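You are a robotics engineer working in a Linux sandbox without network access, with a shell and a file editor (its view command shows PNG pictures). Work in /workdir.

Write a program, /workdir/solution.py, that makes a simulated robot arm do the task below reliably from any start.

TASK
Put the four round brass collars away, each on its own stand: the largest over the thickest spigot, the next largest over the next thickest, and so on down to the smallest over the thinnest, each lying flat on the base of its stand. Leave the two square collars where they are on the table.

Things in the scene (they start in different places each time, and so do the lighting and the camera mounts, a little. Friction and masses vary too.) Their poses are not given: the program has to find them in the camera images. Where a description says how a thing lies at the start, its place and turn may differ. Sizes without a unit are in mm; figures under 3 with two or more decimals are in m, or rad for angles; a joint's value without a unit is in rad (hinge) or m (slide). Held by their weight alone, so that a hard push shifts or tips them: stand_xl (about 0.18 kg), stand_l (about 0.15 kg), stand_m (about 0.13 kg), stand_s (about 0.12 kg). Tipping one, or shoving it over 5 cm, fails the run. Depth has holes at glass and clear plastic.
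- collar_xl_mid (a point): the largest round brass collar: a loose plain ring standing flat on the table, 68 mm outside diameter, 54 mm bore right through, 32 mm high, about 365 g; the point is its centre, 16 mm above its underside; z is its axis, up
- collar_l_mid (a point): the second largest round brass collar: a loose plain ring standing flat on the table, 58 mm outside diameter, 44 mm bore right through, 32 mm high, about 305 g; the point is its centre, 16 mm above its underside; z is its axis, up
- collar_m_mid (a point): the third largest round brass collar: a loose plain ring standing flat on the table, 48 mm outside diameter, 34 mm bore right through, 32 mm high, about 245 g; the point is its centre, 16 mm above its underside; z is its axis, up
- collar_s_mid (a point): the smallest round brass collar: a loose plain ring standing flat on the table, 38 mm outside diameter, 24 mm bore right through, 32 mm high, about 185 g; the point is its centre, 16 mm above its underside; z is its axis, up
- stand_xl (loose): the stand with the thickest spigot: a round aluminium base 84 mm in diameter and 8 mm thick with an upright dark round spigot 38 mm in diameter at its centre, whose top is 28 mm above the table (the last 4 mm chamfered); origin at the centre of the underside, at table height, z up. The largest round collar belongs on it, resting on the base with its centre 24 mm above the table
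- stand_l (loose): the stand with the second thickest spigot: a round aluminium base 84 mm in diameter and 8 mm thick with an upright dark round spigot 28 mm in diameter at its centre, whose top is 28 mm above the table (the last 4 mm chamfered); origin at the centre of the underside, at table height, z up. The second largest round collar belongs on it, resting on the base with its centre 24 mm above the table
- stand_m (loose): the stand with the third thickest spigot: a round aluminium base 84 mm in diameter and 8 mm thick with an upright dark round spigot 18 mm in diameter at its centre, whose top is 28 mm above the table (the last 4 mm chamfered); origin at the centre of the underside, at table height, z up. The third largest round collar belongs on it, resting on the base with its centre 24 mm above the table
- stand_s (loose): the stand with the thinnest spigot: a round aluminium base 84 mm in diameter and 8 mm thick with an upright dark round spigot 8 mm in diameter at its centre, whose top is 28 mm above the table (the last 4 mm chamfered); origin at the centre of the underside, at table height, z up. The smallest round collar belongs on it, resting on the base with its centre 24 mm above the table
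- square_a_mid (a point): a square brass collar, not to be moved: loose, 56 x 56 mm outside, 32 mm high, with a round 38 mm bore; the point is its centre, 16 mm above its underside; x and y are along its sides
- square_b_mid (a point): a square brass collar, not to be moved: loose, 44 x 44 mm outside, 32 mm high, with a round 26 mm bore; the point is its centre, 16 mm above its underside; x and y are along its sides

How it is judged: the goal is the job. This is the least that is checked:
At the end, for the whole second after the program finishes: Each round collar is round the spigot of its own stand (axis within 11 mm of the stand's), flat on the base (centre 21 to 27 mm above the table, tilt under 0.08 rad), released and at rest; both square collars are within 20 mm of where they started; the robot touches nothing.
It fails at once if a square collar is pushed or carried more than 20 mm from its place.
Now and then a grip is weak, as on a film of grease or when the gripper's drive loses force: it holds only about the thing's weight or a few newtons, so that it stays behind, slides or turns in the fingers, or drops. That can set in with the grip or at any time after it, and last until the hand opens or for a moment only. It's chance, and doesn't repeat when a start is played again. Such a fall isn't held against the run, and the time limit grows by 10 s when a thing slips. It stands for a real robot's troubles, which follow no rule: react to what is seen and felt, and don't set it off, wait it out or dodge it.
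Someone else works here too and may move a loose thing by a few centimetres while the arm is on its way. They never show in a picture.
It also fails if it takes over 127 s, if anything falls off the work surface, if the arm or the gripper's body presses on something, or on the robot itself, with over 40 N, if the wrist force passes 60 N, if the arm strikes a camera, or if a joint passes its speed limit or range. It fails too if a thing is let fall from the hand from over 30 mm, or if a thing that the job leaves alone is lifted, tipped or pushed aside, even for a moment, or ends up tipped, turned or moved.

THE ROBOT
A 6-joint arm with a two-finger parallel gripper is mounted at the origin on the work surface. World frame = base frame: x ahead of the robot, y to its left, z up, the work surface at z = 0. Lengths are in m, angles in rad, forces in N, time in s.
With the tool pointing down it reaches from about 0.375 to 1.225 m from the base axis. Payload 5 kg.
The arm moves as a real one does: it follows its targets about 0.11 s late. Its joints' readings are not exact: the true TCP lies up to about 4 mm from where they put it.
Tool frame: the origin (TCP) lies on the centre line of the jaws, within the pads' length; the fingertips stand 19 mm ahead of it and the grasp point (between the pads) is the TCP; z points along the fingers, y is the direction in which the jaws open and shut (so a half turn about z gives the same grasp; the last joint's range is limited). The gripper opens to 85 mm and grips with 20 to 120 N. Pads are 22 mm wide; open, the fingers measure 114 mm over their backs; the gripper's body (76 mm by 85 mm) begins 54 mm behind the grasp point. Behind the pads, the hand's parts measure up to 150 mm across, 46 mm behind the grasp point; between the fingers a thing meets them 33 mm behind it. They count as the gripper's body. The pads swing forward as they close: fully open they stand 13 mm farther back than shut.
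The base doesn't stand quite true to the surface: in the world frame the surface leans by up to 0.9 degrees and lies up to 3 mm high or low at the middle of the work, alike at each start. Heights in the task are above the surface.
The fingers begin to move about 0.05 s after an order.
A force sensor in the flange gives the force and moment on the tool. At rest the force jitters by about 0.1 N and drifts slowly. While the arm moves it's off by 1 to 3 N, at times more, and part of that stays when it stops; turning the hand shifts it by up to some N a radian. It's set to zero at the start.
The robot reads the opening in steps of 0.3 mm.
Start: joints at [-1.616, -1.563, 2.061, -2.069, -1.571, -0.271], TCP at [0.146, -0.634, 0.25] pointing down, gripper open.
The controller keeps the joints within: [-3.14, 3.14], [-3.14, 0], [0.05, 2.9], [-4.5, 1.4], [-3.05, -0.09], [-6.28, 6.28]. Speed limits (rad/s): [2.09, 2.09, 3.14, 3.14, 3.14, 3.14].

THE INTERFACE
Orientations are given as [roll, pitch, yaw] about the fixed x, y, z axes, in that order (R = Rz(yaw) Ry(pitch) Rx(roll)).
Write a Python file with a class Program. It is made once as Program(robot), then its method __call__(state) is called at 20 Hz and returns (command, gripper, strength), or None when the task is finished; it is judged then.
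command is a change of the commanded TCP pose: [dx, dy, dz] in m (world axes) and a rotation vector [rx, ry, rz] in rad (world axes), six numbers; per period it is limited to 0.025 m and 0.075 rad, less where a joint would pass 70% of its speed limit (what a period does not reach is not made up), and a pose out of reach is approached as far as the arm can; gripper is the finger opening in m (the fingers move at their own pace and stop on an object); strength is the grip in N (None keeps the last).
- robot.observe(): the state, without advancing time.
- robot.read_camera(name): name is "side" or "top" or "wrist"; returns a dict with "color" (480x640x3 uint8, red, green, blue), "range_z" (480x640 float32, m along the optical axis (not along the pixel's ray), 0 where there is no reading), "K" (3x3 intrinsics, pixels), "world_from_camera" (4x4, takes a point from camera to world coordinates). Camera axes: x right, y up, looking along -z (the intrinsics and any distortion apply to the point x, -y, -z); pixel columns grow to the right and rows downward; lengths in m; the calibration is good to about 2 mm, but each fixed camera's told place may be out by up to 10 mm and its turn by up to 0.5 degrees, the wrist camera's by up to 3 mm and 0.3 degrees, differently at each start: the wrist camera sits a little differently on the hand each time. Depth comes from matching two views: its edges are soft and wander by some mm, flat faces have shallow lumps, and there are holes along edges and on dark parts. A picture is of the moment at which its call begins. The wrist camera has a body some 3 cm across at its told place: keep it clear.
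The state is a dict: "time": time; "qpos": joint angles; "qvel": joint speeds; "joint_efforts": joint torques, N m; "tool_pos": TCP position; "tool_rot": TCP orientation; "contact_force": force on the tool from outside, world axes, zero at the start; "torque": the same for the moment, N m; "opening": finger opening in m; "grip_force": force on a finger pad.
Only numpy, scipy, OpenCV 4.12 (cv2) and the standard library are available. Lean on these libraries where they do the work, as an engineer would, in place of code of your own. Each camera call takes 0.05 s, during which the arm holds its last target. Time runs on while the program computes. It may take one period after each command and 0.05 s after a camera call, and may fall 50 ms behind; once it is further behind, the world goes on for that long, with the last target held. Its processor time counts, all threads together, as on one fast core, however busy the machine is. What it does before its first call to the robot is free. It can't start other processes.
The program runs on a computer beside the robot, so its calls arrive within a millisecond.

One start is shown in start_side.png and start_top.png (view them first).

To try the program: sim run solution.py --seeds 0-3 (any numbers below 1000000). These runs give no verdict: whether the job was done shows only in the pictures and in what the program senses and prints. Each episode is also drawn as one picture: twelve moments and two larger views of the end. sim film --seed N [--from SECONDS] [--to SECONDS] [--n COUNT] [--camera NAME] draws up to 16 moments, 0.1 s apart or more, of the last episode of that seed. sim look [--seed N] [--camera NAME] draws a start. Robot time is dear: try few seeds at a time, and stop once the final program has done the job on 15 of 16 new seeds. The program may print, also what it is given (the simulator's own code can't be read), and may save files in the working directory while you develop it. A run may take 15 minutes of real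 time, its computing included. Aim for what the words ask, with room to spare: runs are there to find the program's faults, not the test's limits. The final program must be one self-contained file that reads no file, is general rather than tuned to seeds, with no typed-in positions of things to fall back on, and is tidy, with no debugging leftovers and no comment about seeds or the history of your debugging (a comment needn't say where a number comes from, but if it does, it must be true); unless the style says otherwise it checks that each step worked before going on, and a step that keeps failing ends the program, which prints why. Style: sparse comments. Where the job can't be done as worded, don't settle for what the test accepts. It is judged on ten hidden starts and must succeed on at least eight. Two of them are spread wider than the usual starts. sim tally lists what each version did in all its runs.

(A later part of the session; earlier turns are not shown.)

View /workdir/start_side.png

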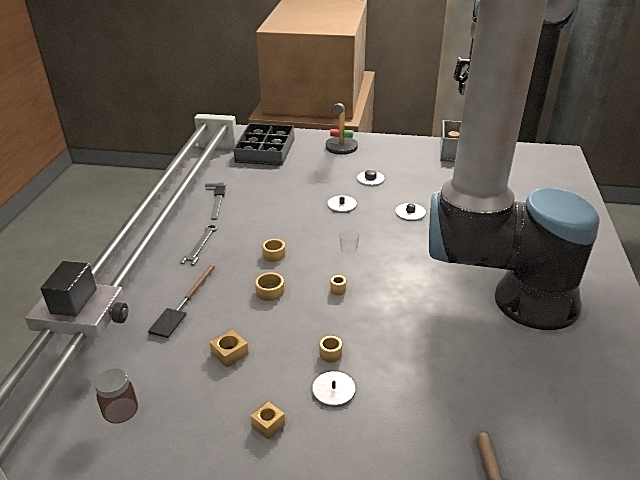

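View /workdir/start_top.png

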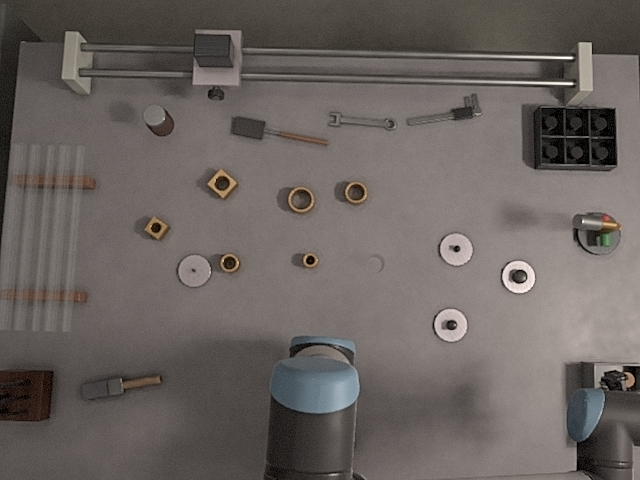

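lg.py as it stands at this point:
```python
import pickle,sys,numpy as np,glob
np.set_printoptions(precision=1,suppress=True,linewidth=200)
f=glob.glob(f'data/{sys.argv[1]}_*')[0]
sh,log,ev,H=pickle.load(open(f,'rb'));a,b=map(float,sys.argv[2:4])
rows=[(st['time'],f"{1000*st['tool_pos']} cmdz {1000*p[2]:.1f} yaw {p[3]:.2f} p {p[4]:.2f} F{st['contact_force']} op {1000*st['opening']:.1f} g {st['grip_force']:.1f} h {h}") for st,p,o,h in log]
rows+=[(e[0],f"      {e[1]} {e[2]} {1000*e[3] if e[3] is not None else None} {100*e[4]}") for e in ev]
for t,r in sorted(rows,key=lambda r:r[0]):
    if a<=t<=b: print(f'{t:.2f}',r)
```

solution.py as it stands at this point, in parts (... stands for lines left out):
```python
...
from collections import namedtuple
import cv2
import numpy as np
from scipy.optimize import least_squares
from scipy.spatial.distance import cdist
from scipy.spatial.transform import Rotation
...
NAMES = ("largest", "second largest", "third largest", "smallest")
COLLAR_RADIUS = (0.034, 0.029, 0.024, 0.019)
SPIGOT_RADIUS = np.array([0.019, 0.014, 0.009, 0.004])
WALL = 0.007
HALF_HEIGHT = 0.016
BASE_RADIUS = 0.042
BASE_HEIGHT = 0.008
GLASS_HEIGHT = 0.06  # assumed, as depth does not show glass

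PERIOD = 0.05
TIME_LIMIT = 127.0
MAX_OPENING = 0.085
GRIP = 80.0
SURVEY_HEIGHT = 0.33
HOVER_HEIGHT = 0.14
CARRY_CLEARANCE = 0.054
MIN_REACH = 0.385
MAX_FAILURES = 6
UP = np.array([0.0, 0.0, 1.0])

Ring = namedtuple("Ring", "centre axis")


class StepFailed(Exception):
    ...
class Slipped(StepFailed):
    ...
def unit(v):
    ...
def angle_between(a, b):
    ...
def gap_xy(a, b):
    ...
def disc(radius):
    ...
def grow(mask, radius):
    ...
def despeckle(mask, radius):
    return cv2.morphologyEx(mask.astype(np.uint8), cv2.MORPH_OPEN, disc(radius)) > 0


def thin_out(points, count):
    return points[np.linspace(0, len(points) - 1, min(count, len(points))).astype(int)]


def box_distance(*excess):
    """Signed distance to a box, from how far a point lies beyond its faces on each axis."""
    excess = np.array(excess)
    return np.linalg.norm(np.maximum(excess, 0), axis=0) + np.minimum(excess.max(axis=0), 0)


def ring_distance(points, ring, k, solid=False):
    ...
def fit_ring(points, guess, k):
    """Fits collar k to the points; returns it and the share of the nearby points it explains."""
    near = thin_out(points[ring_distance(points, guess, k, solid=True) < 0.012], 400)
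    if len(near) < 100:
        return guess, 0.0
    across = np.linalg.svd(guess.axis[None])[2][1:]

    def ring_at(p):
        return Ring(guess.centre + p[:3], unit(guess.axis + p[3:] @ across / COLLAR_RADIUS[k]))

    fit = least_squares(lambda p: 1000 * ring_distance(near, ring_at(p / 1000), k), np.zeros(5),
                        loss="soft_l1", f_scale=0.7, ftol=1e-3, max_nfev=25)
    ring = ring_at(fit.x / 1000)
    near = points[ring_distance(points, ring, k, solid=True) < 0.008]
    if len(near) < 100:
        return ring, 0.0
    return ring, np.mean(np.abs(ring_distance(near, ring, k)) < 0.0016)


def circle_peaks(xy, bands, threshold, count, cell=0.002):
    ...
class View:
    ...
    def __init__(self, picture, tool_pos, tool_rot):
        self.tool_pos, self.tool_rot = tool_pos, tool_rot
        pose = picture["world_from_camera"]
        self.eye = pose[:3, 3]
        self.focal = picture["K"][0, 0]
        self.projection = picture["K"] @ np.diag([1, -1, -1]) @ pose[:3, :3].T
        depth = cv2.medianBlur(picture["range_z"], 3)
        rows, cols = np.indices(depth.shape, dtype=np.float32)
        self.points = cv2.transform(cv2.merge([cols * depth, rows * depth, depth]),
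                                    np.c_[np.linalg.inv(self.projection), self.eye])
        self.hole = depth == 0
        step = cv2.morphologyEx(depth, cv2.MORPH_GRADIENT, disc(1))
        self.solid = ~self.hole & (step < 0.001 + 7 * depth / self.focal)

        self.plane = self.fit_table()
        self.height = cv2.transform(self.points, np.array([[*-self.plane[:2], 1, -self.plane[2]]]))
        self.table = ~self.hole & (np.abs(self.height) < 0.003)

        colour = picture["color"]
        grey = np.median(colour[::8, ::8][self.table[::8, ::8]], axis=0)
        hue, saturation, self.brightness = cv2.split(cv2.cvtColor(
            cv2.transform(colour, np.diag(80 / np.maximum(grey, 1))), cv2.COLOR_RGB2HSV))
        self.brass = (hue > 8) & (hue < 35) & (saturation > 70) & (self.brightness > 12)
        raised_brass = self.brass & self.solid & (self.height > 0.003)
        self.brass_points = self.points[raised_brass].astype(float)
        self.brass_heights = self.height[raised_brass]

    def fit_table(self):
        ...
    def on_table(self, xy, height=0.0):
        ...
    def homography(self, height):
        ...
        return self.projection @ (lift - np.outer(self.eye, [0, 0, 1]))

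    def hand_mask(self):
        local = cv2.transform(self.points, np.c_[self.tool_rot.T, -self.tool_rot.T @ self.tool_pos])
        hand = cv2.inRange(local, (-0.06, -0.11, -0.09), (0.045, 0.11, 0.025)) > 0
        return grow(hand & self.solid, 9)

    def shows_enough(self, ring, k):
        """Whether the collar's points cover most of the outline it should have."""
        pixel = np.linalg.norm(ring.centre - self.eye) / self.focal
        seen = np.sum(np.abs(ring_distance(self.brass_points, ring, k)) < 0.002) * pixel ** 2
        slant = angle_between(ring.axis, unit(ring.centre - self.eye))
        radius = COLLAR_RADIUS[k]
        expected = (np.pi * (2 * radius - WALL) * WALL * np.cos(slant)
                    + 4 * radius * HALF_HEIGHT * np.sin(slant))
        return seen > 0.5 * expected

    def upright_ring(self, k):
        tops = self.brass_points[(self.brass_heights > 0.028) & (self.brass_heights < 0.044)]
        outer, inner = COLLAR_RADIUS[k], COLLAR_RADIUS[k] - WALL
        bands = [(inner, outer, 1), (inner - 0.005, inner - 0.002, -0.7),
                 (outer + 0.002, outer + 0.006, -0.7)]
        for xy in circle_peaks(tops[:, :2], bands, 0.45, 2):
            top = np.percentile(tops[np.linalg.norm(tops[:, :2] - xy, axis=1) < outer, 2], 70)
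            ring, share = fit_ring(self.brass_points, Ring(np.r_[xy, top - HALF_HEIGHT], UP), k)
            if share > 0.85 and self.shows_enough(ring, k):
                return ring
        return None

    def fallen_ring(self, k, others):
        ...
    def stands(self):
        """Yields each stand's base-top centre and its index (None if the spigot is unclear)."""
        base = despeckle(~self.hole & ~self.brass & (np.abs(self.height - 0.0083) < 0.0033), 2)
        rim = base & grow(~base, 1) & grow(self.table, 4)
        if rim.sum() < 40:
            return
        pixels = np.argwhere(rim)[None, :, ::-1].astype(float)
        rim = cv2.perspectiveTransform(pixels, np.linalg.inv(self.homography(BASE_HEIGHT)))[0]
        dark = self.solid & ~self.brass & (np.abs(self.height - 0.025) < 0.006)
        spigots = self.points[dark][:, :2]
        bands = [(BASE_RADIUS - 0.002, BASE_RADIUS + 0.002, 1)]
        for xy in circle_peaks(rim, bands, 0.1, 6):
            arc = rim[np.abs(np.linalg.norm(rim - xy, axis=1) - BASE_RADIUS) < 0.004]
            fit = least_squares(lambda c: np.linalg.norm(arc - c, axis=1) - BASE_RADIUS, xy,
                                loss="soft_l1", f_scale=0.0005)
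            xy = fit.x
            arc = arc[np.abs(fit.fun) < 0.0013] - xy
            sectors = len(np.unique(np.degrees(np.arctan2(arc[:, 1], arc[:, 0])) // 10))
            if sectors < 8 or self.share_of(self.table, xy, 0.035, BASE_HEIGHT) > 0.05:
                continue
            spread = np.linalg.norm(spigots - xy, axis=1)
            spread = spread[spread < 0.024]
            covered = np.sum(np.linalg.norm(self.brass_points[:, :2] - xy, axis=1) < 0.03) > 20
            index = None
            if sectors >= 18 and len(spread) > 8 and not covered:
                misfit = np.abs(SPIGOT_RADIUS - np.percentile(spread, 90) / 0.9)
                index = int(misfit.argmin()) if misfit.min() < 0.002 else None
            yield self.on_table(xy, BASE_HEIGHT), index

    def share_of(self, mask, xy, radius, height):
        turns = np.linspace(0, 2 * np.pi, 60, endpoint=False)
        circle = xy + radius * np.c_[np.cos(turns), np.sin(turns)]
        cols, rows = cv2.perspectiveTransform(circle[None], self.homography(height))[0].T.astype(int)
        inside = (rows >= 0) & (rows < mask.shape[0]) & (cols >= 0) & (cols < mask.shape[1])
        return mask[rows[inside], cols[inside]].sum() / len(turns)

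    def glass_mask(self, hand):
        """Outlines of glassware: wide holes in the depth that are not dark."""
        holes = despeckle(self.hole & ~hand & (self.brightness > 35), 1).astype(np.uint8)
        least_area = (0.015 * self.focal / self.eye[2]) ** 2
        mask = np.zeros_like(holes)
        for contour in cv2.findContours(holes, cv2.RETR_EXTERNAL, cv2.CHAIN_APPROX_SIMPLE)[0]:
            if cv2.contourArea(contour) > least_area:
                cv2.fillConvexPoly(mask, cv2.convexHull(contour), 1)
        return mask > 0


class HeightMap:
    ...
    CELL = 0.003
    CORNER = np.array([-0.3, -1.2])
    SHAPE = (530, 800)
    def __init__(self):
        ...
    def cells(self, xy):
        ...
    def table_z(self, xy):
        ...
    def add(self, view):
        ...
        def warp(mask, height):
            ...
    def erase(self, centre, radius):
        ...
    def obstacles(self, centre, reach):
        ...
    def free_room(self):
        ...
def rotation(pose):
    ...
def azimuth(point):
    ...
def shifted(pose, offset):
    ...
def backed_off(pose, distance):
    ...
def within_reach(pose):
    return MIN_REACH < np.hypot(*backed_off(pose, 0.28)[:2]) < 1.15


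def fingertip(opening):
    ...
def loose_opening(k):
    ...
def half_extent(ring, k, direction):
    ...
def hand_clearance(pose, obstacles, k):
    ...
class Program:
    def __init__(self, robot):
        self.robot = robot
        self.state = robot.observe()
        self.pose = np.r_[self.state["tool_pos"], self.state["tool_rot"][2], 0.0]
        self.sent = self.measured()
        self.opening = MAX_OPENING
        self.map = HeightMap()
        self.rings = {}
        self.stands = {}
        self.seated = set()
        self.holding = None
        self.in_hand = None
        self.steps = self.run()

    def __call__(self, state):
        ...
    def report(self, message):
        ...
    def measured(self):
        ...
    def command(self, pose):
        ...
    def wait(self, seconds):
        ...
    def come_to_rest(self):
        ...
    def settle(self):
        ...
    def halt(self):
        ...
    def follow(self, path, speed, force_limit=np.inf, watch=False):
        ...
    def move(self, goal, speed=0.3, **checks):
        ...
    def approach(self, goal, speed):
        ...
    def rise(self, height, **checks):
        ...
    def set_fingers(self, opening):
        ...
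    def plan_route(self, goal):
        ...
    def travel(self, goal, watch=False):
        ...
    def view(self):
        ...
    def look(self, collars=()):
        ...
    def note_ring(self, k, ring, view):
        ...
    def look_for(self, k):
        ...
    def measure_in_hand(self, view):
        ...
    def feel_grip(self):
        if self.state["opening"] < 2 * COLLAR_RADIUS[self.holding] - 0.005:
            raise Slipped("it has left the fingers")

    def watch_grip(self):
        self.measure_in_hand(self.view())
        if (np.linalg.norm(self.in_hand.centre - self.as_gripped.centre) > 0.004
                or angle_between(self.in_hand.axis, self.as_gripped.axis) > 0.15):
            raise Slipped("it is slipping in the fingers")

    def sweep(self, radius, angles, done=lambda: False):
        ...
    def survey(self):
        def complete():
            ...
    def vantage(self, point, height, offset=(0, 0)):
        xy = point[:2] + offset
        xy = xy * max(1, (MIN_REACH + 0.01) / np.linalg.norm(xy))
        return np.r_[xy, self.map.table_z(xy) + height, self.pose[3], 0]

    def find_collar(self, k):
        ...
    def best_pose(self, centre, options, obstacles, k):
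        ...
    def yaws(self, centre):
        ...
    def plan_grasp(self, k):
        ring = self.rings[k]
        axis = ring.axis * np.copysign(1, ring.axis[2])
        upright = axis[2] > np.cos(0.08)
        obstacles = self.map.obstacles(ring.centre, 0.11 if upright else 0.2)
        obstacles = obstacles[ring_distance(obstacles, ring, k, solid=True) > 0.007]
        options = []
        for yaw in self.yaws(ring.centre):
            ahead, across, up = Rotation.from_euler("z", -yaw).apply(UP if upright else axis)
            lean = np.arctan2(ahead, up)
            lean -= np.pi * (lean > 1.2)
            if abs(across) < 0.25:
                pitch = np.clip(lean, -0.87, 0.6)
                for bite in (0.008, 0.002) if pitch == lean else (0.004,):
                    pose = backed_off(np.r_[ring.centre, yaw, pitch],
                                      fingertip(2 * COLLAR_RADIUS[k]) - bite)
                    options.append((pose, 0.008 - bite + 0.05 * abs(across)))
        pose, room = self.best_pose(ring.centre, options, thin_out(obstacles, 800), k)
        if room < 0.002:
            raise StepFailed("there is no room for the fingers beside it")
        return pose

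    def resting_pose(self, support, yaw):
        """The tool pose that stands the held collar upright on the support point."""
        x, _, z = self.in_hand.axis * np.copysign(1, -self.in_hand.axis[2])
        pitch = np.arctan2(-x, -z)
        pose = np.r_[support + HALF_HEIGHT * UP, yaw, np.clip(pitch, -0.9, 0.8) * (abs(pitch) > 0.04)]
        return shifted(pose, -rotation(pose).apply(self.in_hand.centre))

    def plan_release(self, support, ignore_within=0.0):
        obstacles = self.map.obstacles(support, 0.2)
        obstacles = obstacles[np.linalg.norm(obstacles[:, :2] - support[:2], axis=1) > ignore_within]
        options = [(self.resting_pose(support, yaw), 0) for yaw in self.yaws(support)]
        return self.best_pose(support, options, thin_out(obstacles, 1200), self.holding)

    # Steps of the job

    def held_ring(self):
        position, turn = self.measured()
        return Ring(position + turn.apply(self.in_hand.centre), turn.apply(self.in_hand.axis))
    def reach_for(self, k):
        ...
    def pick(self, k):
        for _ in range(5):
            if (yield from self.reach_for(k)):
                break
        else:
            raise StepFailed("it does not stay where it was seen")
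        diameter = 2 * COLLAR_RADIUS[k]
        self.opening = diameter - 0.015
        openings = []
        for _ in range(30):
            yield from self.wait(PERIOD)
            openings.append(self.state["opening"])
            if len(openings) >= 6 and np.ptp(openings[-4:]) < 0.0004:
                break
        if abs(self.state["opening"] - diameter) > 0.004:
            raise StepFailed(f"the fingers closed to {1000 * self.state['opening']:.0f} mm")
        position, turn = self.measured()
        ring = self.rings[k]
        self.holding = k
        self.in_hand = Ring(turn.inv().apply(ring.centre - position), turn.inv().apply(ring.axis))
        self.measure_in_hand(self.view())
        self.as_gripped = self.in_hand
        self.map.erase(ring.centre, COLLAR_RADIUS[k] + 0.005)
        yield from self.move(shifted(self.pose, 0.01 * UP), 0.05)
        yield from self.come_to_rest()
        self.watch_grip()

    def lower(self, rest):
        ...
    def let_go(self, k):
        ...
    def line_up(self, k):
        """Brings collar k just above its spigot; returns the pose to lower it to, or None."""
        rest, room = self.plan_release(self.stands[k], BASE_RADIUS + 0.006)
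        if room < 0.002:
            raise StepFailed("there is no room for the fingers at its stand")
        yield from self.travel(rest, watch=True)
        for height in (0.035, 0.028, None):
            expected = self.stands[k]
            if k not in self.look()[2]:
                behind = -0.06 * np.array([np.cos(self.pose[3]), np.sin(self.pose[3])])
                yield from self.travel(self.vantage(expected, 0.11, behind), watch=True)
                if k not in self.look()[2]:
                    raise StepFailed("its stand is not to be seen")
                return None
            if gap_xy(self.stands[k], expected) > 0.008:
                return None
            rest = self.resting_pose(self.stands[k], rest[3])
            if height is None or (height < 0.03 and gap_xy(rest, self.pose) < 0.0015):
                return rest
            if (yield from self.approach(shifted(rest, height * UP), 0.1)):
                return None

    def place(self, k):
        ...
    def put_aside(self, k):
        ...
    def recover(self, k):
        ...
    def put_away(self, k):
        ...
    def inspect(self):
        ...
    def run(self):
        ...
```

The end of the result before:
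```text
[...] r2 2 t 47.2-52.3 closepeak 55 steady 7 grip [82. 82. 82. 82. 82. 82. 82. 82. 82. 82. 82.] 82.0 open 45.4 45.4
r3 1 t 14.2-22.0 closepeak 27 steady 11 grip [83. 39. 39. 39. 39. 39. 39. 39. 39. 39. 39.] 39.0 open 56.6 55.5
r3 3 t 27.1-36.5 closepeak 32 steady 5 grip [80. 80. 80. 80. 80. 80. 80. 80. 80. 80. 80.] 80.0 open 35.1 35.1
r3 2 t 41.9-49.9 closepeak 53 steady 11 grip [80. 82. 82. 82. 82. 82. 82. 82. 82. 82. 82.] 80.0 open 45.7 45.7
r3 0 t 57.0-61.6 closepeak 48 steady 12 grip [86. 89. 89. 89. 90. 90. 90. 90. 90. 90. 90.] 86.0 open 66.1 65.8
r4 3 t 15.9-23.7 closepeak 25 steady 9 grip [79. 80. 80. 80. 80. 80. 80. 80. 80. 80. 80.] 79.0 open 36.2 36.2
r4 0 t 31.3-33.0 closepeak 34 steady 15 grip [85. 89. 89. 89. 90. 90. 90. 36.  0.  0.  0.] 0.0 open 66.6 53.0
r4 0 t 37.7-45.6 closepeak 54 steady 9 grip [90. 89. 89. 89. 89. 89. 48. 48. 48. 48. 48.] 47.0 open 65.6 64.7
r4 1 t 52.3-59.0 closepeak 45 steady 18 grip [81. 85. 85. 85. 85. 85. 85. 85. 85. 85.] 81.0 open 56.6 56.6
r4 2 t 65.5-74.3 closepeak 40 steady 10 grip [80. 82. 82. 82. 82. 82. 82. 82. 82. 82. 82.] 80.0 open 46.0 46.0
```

```bash
cd /workdir; python3 lg.py r3 13.8 15.9; python3 lg.py r3 15.9 22 | grep hand;  python3 lg.py r4 37.6 45 | grep -E "hand"; python3 lg.py r4 41.5 42.6
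```

```text
13.82 [565.1 304.8  22.5] cmdz 22.4 yaw 2.51 p 0.00 F[-4.5 -0.1  0. ] op 75.9 g 0.0 h None
13.82       ring 1 [565.4 304.6  17.5] [ -0.   -0.9 100. ]
13.93 [565.1 304.8  22.4] cmdz 22.4 yaw 2.51 p 0.00 F[-4.   0.7  0. ] op 75.9 g 0.0 h None
13.97 [565.1 304.8  22.4] cmdz 22.4 yaw 2.51 p 0.00 F[-4.3  0.3 -0.2] op 70.2 g 0.0 h None
14.03 [565.1 304.8  22.4] cmdz 22.4 yaw 2.51 p 0.00 F[-4.5  0.6  0.1] op 63.1 g 0.0 h None
14.07 [565.3 304.8  22.6] cmdz 22.4 yaw 2.51 p 0.00 F[-5.7 -0.4 27.5] op 56.8 g 80.4 h None
14.12 [565.8 305.   23. ] cmdz 22.4 yaw 2.51 p 0.00 F[-5.   0.4 10.7] op 56.6 g 82.8 h None
14.18 [565.8 305.   23. ] cmdz 22.4 yaw 2.51 p 0.00 F[-5.3  0.8 10.8] op 56.6 g 82.8 h None
14.22 [565.8 305.   23. ] cmdz 22.9 yaw 2.51 p 0.00 F[-5.   0.5 10.9] op 56.6 g 82.8 h 1
14.22       hand True [-0.3  0.4  5.6] [  -1.1   -0.6 -100. ]
14.32 [565.5 304.9  22.8] cmdz 24.3 yaw 2.51 p 0.00 F[-3.9  1.   3.6] op 55.5 g 66.8 h 1
14.38 [565.4 304.9  22.9] cmdz 26.3 yaw 2.51 p 0.00 F[-4.1  0.3 -1.8] op 55.5 g 66.1 h 1
14.43 [565.  304.8  23.3] cmdz 28.5 yaw 2.51 p 0.00 F[-4.5  0.2 -3.4] op 56.0 g 42.3 h 1
14.47 [564.8 304.7  24.4] cmdz 30.5 yaw 2.51 p 0.00 F[-4.8  0.2 -3.5] op 56.0 g 39.4 h 1
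14.53 [564.8 304.7  26.2] cmdz 31.9 yaw 2.51 p 0.00 F[-5.4  0.5 -3.9] op 56.0 g 39.0 h 1
14.57 [564.8 304.7  28.1] cmdz 32.4 yaw 2.51 p 0.00 F[-5.2  0.8 -2.8] op 56.0 g 38.9 h 1
14.62 [564.9 304.8  29.9] cmdz 32.4 yaw 2.51 p 0.00 F[-4.9  0.7 -2.5] op 56.0 g 38.9 h 1
14.68 [564.9 304.8  31.1] cmdz 32.4 yaw 2.51 p 0.00 F[-4.5  0.9 -3. ] op 56.0 g 38.9 h 1
14.72 [565.  304.8  31.8] cmdz 32.4 yaw 2.51 p 0.00 F[-4.6  0.3 -2.9] op 56.0 g 38.9 h 1
14.78 [565.  304.8  32.1] cmdz 33.8 yaw 2.51 p 0.00 F[-4.8  0.4 -3. ] op 56.0 g 38.9 h 1
14.78       hand True [-0.1  0.3  5.3] [  -0.7   -0.3 -100. ]
14.78       plan 1 [ 559.1 -178.1   27.2 2513.3    0. ] 6.671929177747971
14.88 [564.9 304.8  32.3] cmdz 37.6 yaw 2.51 p 0.00 F[-4.6  0.5 -4.1] op 56.0 g 38.9 h 1
14.93 [564.8 304.7  32.8] cmdz 43.6 yaw 2.51 p 0.00 F[-5.4  0.5 -4.7] op 56.0 g 38.9 h 1
14.97 [564.7 304.7  34.7] cmdz 50.8 yaw 2.51 p 0.00 F[-5.5 -0.2 -4.7] op 56.0 g 38.9 h 1
15.03 [564.6 304.7  38.4] cmdz 58.6 yaw 2.51 p 0.00 F[-5.6 -0.3 -4.7] op 56.0 g 38.9 h 1
15.07 [564.6 304.7  43.8] cmdz 65.8 yaw 2.51 p 0.00 F[-4.8  0.1 -4.1] op 56.0 g 38.9 h 1
15.07       hand True [-0.1  0.4  5.3] [  -0.7   -0.7 -100. ]
15.18 [565.1 304.8  55.2] cmdz 71.8 yaw 2.51 p 0.00 F[-5.2  1.4 -3.7] op 56.0 g 38.9 h 1
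15.22 [564.9 304.8  59.8] cmdz 75.6 yaw 2.51 p 0.00 F[-4.3  0.7 -4. ] op 56.0 g 38.9 h 1
15.28 [564.9 304.8  65.2] cmdz 77.0 yaw 2.51 p 0.00 F[-5.9  0.5 -3.1] op 56.0 g 38.9 h 1
15.32 [565.  304.8  70.2] cmdz 77.0 yaw 2.51 p 0.00 F[-5.3  1.2 -1.1] op 56.0 g 38.9 h 1
15.38 [565.1 304.8  73.8] cmdz 77.0 yaw 2.51 p 0.00 F[-5.1  1.4 -1.6] op 56.0 g 38.9 h 1
15.43 [565.1 304.7  75.7] cmdz 77.0 yaw 2.51 p 0.00 F[-4.3  0.8 -2.3] op 56.0 g 38.9 h 1
15.47 [564.9 304.4  76.5] cmdz 77.0 yaw 2.51 p 0.00 F[-5.2  0.5 -2.1] op 56.0 g 38.9 h 1
15.53 [564.6 303.7  76.7] cmdz 77.0 yaw 2.51 p 0.00 F[-4.8  0.5 -2.9] op 56.0 g 38.9 h 1
15.57 [564.1 302.6  76.8] cmdz 77.0 yaw 2.51 p 0.00 F[-5.1  1.3 -2.7] op 56.0 g 38.9 h 1
15.57       hand True [-0.   0.3  5.2] [  -0.8   -0.3 -100. ]
15.68 [563.1 300.1  76.8] cmdz 76.9 yaw 2.51 p 0.00 F[-4.1  1.7 -3. ] op 56.0 g 38.9 h 1
15.72 [562.6 298.7  76.8] cmdz 76.9 yaw 2.51 p 0.00 F[-4.2  1.2 -2.7] op 56.0 g 38.9 h 1
15.78 [561.8 296.7  76.8] cmdz 76.9 yaw 2.51 p 0.00 F[-4.1  1.7 -2.8] op 56.0 g 38.9 h 1
15.82 [560.8 294.1  76.8] cmdz 76.9 yaw 2.51 p 0.00 F[-4.5  1.7 -2.3] op 56.0 g 38.9 h 1
15.88 [559.5 291.   76.7] cmdz 76.9 yaw 2.51 p 0.00 F[-4.8  1.5 -2.5] op 56.0 g 38.9 h 1
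15.88       hand True [-0.   0.3  5.3] [  -0.9   -0.2 -100. ]
16.18       hand True [-0.1  0.3  5.3] [  -0.7   -0.3 -100. ]
16.48       hand True [-0.   0.3  5.3] [  -0.8   -0.4 -100. ]
16.77       hand True [-0.1  0.3  5.2] [  -0.9   -0.3 -100. ]
17.07       hand True [-0.1  0.3  5.3] [  -1.1   -0.2 -100. ]
17.38       hand True [-0.1  0.4  5.3] [  -0.9   -0.3 -100. ]
17.68       hand True [-0.1  0.3  5.2] [  -0.7   -0.4 -100. ]
17.98       hand True [-0.   0.3  5.3] [  -0.9   -0.4 -100. ]
18.27       hand True [-0.   0.3  5.3] [  -0.7   -0.2 -100. ]
18.57       hand True [-0.   0.4  5.3] [  -1.    -0.4 -100. ]
18.88       hand True [-0.1  0.2  5.3] [  -1.    -0.4 -100. ]
19.18       hand True [-0.   0.4  5.3] [  -0.9   -0.5 -100. ]
19.48       hand True [-0.1  0.3  5.3] [  -0.8   -0.1 -100. ]
19.88       hand True [-0.1  0.4  5.3] [  -1.    -0.4 -100. ]
20.38       hand True [-0.   0.4  5.3] [  -1.    -0.4 -100. ]
37.74       hand True [-0.2  0.1  3.4] [  -1.2   -0.3 -100. ]
38.29       hand True [-0.2  0.2  3.4] [  -0.9   -0.5 -100. ]
38.59       hand True [-0.2  0.2  3.4] [  -1.    -0.5 -100. ]
39.09       hand True [-0.1  0.1  3.4] [  -0.8   -0.5 -100. ]
39.39       hand True [-0.2  0.1  3.5] [  -0.9   -0.5 -100. ]
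39.69       hand True [-0.2  0.2  3.5] [  -1.1   -0.2 -100. ]
39.99       hand True [-0.2  0.2  3.5] [  -1.    -0.6 -100. ]
40.29       hand True [-0.3  0.2  3.5] [  -1.1   -0.5 -100. ]
40.59       hand True [-0.2  0.2  3.4] [  -1.    -0.3 -100. ]
40.89       hand True [-0.2  0.2  3.5] [  -0.9   -0.6 -100. ]
41.19       hand True [-0.2  0.1  3.4] [  -0.9   -0.4 -100. ]
41.49       hand True [-0.2  0.1  3.4] [  -0.8   -0.5 -100. ]
41.79       hand True [-0.2  0.1  3.7] [  -0.9   -0.  -100. ]
42.09       hand True [-0.2  0.1  3.4] [  -0.9   -0.1 -100. ]
42.39       hand True [-0.2  0.2  3.5] [  -0.7    0.  -100. ]
42.69       hand True [-0.2  0.1  3.4] [  -0.8    0.  -100. ]
42.99       hand True [-0.2  0.1  3.5] [  -0.7    0.2 -100. ]
43.39       hand True [-0.1  0.1  3.5] [  -0.8   -0.  -100. ]
43.89       hand True [-0.2  0.1  3.5] [  -0.8    0.2 -100. ]
41.59 [568.2  44.2  76.2] cmdz 76.6 yaw 1.99 p 0.00 F[-1.7 -3.4 -3.2] op 65.0 g 88.9 h 0
41.64 [564.8  50.8  76.3] cmdz 76.7 yaw 1.99 p 0.00 F[-1.9 -5.5 -3.1] op 65.0 g 88.9 h 0
41.69 [560.4  58.8  76.4] cmdz 76.7 yaw 1.99 p 0.00 F[-3.6 -5.3 -4.4] op 65.0 g 88.9 h 0
41.74 [555.4  67.6  76.5] cmdz 76.8 yaw 1.99 p 0.00 F[-2.7 -4.8 -4.3] op 64.7 g 91.3 h 0
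41.79 [550.   76.6  76.5] cmdz 76.9 yaw 1.99 p 0.00 F[-1.9 -4.5 -4. ] op 64.7 g 91.3 h 0
41.79       hand True [-0.2  0.1  3.7] [  -0.9   -0.  -100. ]
41.89 [540.9  91.1  76.5] cmdz 76.9 yaw 1.99 p 0.00 F[-2.5 -5.2 -2.6] op 65.6 g 51.0 h 0
41.94 [537.3  96.8  76.6] cmdz 77.0 yaw 1.99 p 0.00 F[-1.4 -4.4 -2.9] op 65.6 g 48.9 h 0
41.99 [533.  103.6  76.7] cmdz 77.0 yaw 1.99 p 0.00 F[-2.1 -3.8 -3.5] op 65.6 g 48.5 h 0
42.04 [528.1 111.1  76.8] cmdz 77.1 yaw 1.99 p 0.00 F[-2.4 -4.4 -2.5] op 65.6 g 48.4 h 0
42.09 [523.  118.6  76.8] cmdz 77.1 yaw 1.99 p 0.00 F[-1.4 -3.1 -3.4] op 65.6 g 48.4 h 0
42.09       hand True [-0.2  0.1  3.4] [  -0.9   -0.1 -100. ]
42.19 [514.7 130.5  76.8] cmdz 77.2 yaw 1.99 p 0.00 F[-2.5 -4.  -3.9] op 65.6 g 48.4 h 0
42.24 [511.6 135.1  76.9] cmdz 77.2 yaw 1.99 p 0.00 F[-1.7 -3.9 -3.6] op 65.6 g 48.4 h 0
42.29 [507.8 140.6  77. ] cmdz 77.3 yaw 1.99 p 0.00 F[-2.6 -4.  -3.3] op 65.6 g 48.4 h 0
42.34 [503.6 146.4  77. ] cmdz 77.3 yaw 1.99 p 0.00 F[-3.1 -3.6 -3.5] op 65.6 g 48.4 h 0
42.39 [499.5 152.2  77. ] cmdz 77.4 yaw 1.99 p 0.00 F[-2.7 -2.5 -3.2] op 65.6 g 48.4 h 0
42.39       hand True [-0.2  0.2  3.5] [  -0.7    0.  -100. ]
42.49 [492.8 161.3  77.1] cmdz 77.4 yaw 1.99 p 0.00 F[-2.7 -4.2 -3.6] op 65.6 g 48.4 h 0
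42.54 [490.4 164.8  77.1] cmdz 77.4 yaw 1.99 p 0.00 F[-2.1 -4.6 -2.5] op 65.6 g 48.4 h 0
42.59 [487.6 168.7  77.2] cmdz 77.5 yaw 1.99 p 0.00 F[-2.7 -3.2 -2.8] op 65.6 g 48.4 h 0
```

```bash
cd /workdir; python3 - <<'EOF'
s=open('solution.py').read()
def rep(a,b):
    global s
    assert s.count(a)==1,(s.count(a),a)
    s=s.replace(a,b)
rep("GRIP = 80.0","GRIP = 45.0")
rep("MIN_REACH = 0.385","MIN_REACH = 0.375")
rep("return MIN_REACH < np.hypot(*backed_off(pose, 0.28)[:2]) < 1.15","return MIN_REACH - 0.015 < np.hypot(*backed_off(pose, 0.28)[:2]) < 1.15")
rep("(MIN_REACH + 0.01) / np.linalg.norm(xy))","(MIN_REACH + 0.02) / np.linalg.norm(xy))")
rep('''        self.in_hand = None
''','''        self.in_hand = None
        self.as_gripped = None
        self.grip_width = None
''')
rep('''        diameter = 2 * COLLAR_RADIUS[k]
        self.opening = diameter - 0.015
        openings = []
        for _ in range(30):
            yield from self.wait(PERIOD)
            openings.append(self.state["opening"])
            if len(openings) >= 6 and np.ptp(openings[-4:]) < 0.0004:
                break
        if abs(self.state["opening"] - diameter) > 0.004:
            raise StepFailed(f"the fingers closed to {1000 * self.state['opening']:.0f} mm")
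''','''        diameter = 2 * COLLAR_RADIUS[k]
        # Closing slowly keeps the forward swing of the pads from slamming the collar down.
        while self.opening > diameter - 0.012:
            self.opening -= 0.002
            yield from self.wait(PERIOD)
        yield from self.wait(0.2)
        self.grip_width = self.state["opening"]
        if not -0.0055 < self.grip_width - diameter < 0.004:
            raise StepFailed(f"the fingers closed to {1000 * self.grip_width:.0f} mm")
''')
rep('''self.state["opening"] < 2 * COLLAR_RADIUS[self.holding] - 0.005:''','''self.state["opening"] < self.grip_width - 0.004:''')
rep("self.as_gripped.centre) > 0.004","self.as_gripped.centre) > 0.003")
rep('''        self.brass = (hue > 8) & (hue < 35) & (saturation > 70) & (self.brightness > 12)
''','''        glare = (colour[..., 0] > 235) & (self.height > 0.013)
        self.brass = (hue > 8) & (hue < 35) & (saturation > 70) & (self.brightness > 12) | glare
''')
rep('''            rest = self.resting_pose(self.stands[k], rest[3])
''','''            rest = self.resting_pose(self.stands[k], rest[3])
            if hand_clearance(rest, self.around(self.stands[k], own_stand), k) < min(room, 0.01) - 0.004:
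                return None
''')
rep('''        rest, room = self.plan_release(self.stands[k], BASE_RADIUS + 0.006)
''','''        own_stand = BASE_RADIUS + 0.006
        rest, room = self.plan_release(self.stands[k], own_stand)
''')
rep('''    def plan_release(self, support, ignore_within=0.0):
        obstacles = self.map.obstacles(support, 0.2)
        obstacles = obstacles[np.linalg.norm(obstacles[:, :2] - support[:2], axis=1) > ignore_within]
        options = [(self.resting_pose(support, yaw), 0) for yaw in self.yaws(support)]
        return self.best_pose(support, options, thin_out(obstacles, 1200), self.holding)
''','''    def around(self, support, ignore_within):
        obstacles = self.map.obstacles(support, 0.2)
        distance = np.linalg.norm(obstacles[:, :2] - support[:2], axis=1)
        return thin_out(obstacles[distance > ignore_within], 1200)

    def plan_release(self, support, ignore_within=0.0):
        options = [(self.resting_pose(support, yaw), 0) for yaw in self.yaws(support)]
        return self.best_pose(support, options, self.around(support, ignore_within), self.holding)
''')
open('solution.py','w').write(s)
EOF
cat > t2.py <<'EOF'
import pickle,sys,glob,time
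from solution import *
np.set_printoptions(precision=3,suppress=True)
def views(f):
    for d in pickle.load(open(f,'rb'))[0]:
        if d['name']!='wrist': continue
        if d['range_z'].dtype==np.uint16: d['range_z']=d['range_z'].astype(np.float32)/20000
        yield d,View(d,d['st']['tool_pos'],Rotation.from_euler('xyz',d['st']['tool_rot']).as_matrix())
def cover(self,ring,k):
    pixel = np.linalg.norm(ring.centre - self.eye) / self.focal
    seen = np.sum(np.abs(ring_distance(self.brass_points, ring, k)) < 0.002) * pixel ** 2
    slant = angle_between(ring.axis, unit(ring.centre - self.eye)); radius = COLLAR_RADIUS[k]
    return seen/(np.pi * (2 * radius - WALL) * WALL * np.cos(slant)+ 4 * radius * HALF_HEIGHT * np.sin(slant))
if __name__=='__main__':
  good=[];bad=[]
  for f in sys.argv[1:]:
    V=list(views(f)); truth={k:[] for k in range(4)}
    for d,v in V:
        for k in range(4):
            r=v.upright_ring(k)
            if r and cover(v,r,k)>0.75: truth[k].append(r.centre)
    for d,v in V:
        if d['st']['grip_force']>1: continue
        for k in range(4):
            tops = v.brass_points[(v.brass_heights > 0.028) & (v.brass_heights < 0.044)]
            outer, inner = COLLAR_RADIUS[k], COLLAR_RADIUS[k] - WALL
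            for xy in circle_peaks(tops[:, :2], [(inner, outer, 1)], 0.2, 6):
                top = np.percentile(tops[np.linalg.norm(tops[:, :2] - xy, axis=1) < outer, 2], 70)
                ring, share = fit_ring(v.brass_points, Ring(np.r_[xy, top - HALF_HEIGHT], UP), k)
                ok=any(gap_xy(ring.centre,c)<0.01 for c in truth[k])
                (good if ok else bad).append((share,cover(v,ring,k),k,d['st']['time'],ring.centre[0],ring.centre[1],ring.axis[2]))
  good=np.array(good);bad=np.array(bad)
  print('good share',np.percentile(good[:,0],[0,5,50]),'cover',np.percentile(good[:,1],[0,10,25,50,100]),len(good))
  print(good[np.argsort(good[:,0])[:6]])
  b=bad[bad[:,1]>0.35];print(len(bad));print(b[np.argsort(-b[:,0])[:14]])
EOF
export OMP_NUM_THREADS=1 OPENBLAS_NUM_THREADS=1; python3 t2.py data/*.pkl
```

```text
good share [0.923 0.983 0.997] cover [0.308 0.843 0.96  1.14  2.102] 65
[[ 0.923  0.888  3.    25.333  0.595  0.294  1.   ]
 [ 0.964  1.489  2.     8.825  0.419  0.159  1.   ]
 [ 0.973  0.661  3.     6.3    0.645  0.013  1.   ]
 [ 0.983  0.96   1.     7.625  0.563  0.306  1.   ]
 [ 0.983  1.625  0.     8.825  0.576  0.064  1.   ]
 [ 0.985  1.355  0.     3.8    0.444 -0.048  1.   ]]
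512
[[ 1.     0.941  1.    28.783  0.342 -0.322  1.   ]
 [ 1.     0.909  1.    28.183  0.342 -0.322  1.   ]
 [ 1.     0.937  1.    35.142  0.342 -0.322  1.   ]
 [ 1.     1.059  1.    34.483  0.341 -0.321  1.   ]
 [ 0.966  0.794  0.    28.783  0.337 -0.324  1.   ]
 [ 0.964  0.796  0.    35.142  0.337 -0.324  1.   ]
 [ 0.932  1.099  2.    28.783  0.347 -0.319  1.   ]
 [ 0.93   1.066  3.    36.042  0.422 -0.404  1.   ]
 [ 0.927  1.101  2.    35.142  0.347 -0.319  1.   ]
 [ 0.926  0.765  0.     3.8    0.653  0.1    0.999]
 [ 0.923  1.073  2.     3.8    0.654  0.089  1.   ]
 [ 0.923  0.559  3.    10.025  0.415  0.161  0.999]
 [ 0.914  1.051  2.    28.183  0.347 -0.32   1.   ]
 [ 0.907  1.209  2.    34.483  0.346 -0.319  1.   ]]
```

```bash
cd /workdir; python3 - <<'EOF'
s=open('solution.py').read()
def rep(a,b):
    global s
    assert s.count(a)==1,(s.count(a),a)
    s=s.replace(a,b)
def between(a,b): return s[s.index(a):s.index(b)]
rep(between("    def shows_enough","    def upright_ring"),'''    def share_on(self, mask, points):
        """The share of the points that lie behind pixels of the mask."""
        pixels = (points - self.eye) @ self.projection.T
        cols, rows = np.rint(pixels[:, :2] / pixels[:, 2:]).astype(int).T
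        inside = (rows >= 0) & (rows < mask.shape[0]) & (cols >= 0) & (cols < mask.shape[1])
        return mask[rows[inside], cols[inside]].sum() / len(points)

    def shows_whole(self, ring, k):
        """Whether brass is seen nearly everywhere that the collar would be."""
        wall = np.vstack([circle(ring.centre + level * ring.axis, ring.axis, COLLAR_RADIUS[k] - WALL / 2)
                          for level in (-0.012, 0, 0.012)])
        return self.share_on(self.brass, wall) > 0.8 and self.share_on(self.table, wall) < 0.1

''')
rep(between("    def share_of(","    def glass_mask"),"")
rep('''            if sectors < 8 or self.share_of(self.table, xy, 0.035, BASE_HEIGHT) > 0.05:
''','''            centre = self.on_table(xy, BASE_HEIGHT)
            if sectors < 8 or self.share_on(self.table, circle(centre, UP, 0.035)) > 0.05:
''')
rep("yield self.on_table(xy, BASE_HEIGHT), index","yield centre, index")
s=s.replace("shows_enough","shows_whole")
rep('''def box_distance(''','''def across(axis):
    return np.linalg.svd(axis[None])[2][1:]


def circle(centre, axis, radius):
    turns = np.linspace(0, 2 * np.pi, 48, endpoint=False)
    return centre + radius * np.c_[np.cos(turns), np.sin(turns)] @ across(axis)


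def box_distance(''')
rep("    across = np.linalg.svd(guess.axis[None])[2][1:]\n","    tilts = across(guess.axis) / COLLAR_RADIUS[k]\n")
rep("p[3:] @ across / COLLAR_RADIUS[k]))","p[3:] @ tilts))")
s=s.replace("ahead, across, up =","ahead, sideways, up =").replace("abs(across)","abs(sideways)")
open('solution.py','w').write(s)
t=open('t2.py').read()
t=t[:t.index("def cover")]+'''def wall(ring,k): return np.vstack([circle(ring.centre + level * ring.axis, ring.axis, COLLAR_RADIUS[k] - WALL / 2) for level in (-0.012, 0, 0.012)])
def cover(v,ring,k): return v.share_on(v.brass,wall(ring,k))
'''+t[t.index("if __name__"):]
t=t.replace("ring.axis[2]))","ring.axis[2],v.share_on(v.table,wall(ring,k)),v.upright_ring(k) is not None))").replace("bad[:,1]>0.35","bad[:,1]>0.7")
t+="  print(good[np.argsort(-good[:,-2])[:4]]); print(good[good[:,-1]==0])\n"
open('t2.py','w').write(t)
EOF
export OMP_NUM_THREADS=1 OPENBLAS_NUM_THREADS=1; python3 t2.py data/*.pkl
```

```text
good share [0.923 0.983 0.997] cover [0.347 0.579 0.986 1.    1.   ] 65
[[ 0.923  1.     3.    25.333  0.595  0.294  1.     0.     1.   ]
 [ 0.964  1.     2.     8.825  0.419  0.159  1.     0.     1.   ]
 [ 0.973  1.     3.     6.3    0.645  0.013  1.     0.     1.   ]
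 [ 0.983  1.     1.     7.625  0.563  0.306  1.     0.     1.   ]
 [ 0.983  1.     0.     8.825  0.576  0.064  1.     0.     1.   ]
 [ 0.985  1.     0.     3.8    0.444 -0.048  1.     0.     1.   ]]
512
[[ 0.835  0.861  1.     9.95   0.449 -0.05   0.998  0.111  0.   ]
 [ 0.821  0.993  2.     8.842  0.532  0.421  1.     0.     0.   ]
 [ 0.817  0.715  3.     0.     0.369 -0.388  0.998  0.     0.   ]
 [ 0.81   1.     1.     6.5    0.559  0.315  1.     0.     1.   ]
 [ 0.802  1.     1.     7.592  0.559  0.312  1.     0.     1.   ]
 [ 0.796  0.708  3.     0.15   0.369 -0.387  0.997  0.     0.   ]
 [ 0.791  1.     1.     7.45   0.56   0.315  1.     0.     0.   ]
 [ 0.779  1.     1.     8.825  0.536  0.473  1.     0.     1.   ]
 [ 0.769  0.965  2.    10.042  0.53   0.421  1.     0.049  0.   ]
 [ 0.748  0.861  1.     5.25   0.573 -0.05   1.     0.16   1.   ]
 [ 0.741  0.958  2.     3.95   0.41  -0.292  1.     0.056  0.   ]
 [ 0.74   0.931  3.     2.55   0.41  -0.329  0.999  0.076  0.   ]
 [ 0.728  0.965  2.     8.7    0.486  0.139  1.     0.056  0.   ]
 [ 0.722  1.     1.     8.842  0.557  0.313  1.     0.014  0.   ]]
[[ 0.994  0.507  2.     0.15   0.369 -0.383  0.999  0.     0.   ]
 [ 0.992  1.     2.     2.55   0.361 -0.382  1.     0.     1.   ]
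 [ 0.985  1.     0.     3.8    0.444 -0.048  1.     0.     1.   ]
 [ 0.999  0.951  1.     3.8    0.527  0.083  1.     0.     1.   ]]
[[ 0.994  0.507  2.     0.15   0.369 -0.383  0.999  0.     0.   ]
 [ 0.998  0.493  0.     5.25   0.442 -0.049  1.     0.     0.   ]
 [ 1.     0.701  1.     9.95   0.527  0.082  1.     0.     0.   ]
 [ 0.999  0.403  1.     3.8    0.653  0.094  1.     0.     0.   ]
 [ 0.991  0.507  2.     0.     0.37  -0.383  0.999  0.     0.   ]
 [ 0.996  0.583  2.     5.1    0.359 -0.385  1.     0.     0.   ]
 [ 0.992  0.576  0.     7.592  0.442 -0.055  1.     0.     0.   ]
 [ 0.995  0.597  1.     8.842  0.524  0.074  1.     0.     0.   ]
 [ 0.99   0.347  3.     3.95   0.633 -0.25   1.     0.     0.   ]
 [ 0.997  0.521  2.     6.35   0.422  0.162  1.     0.     0.   ]]
```

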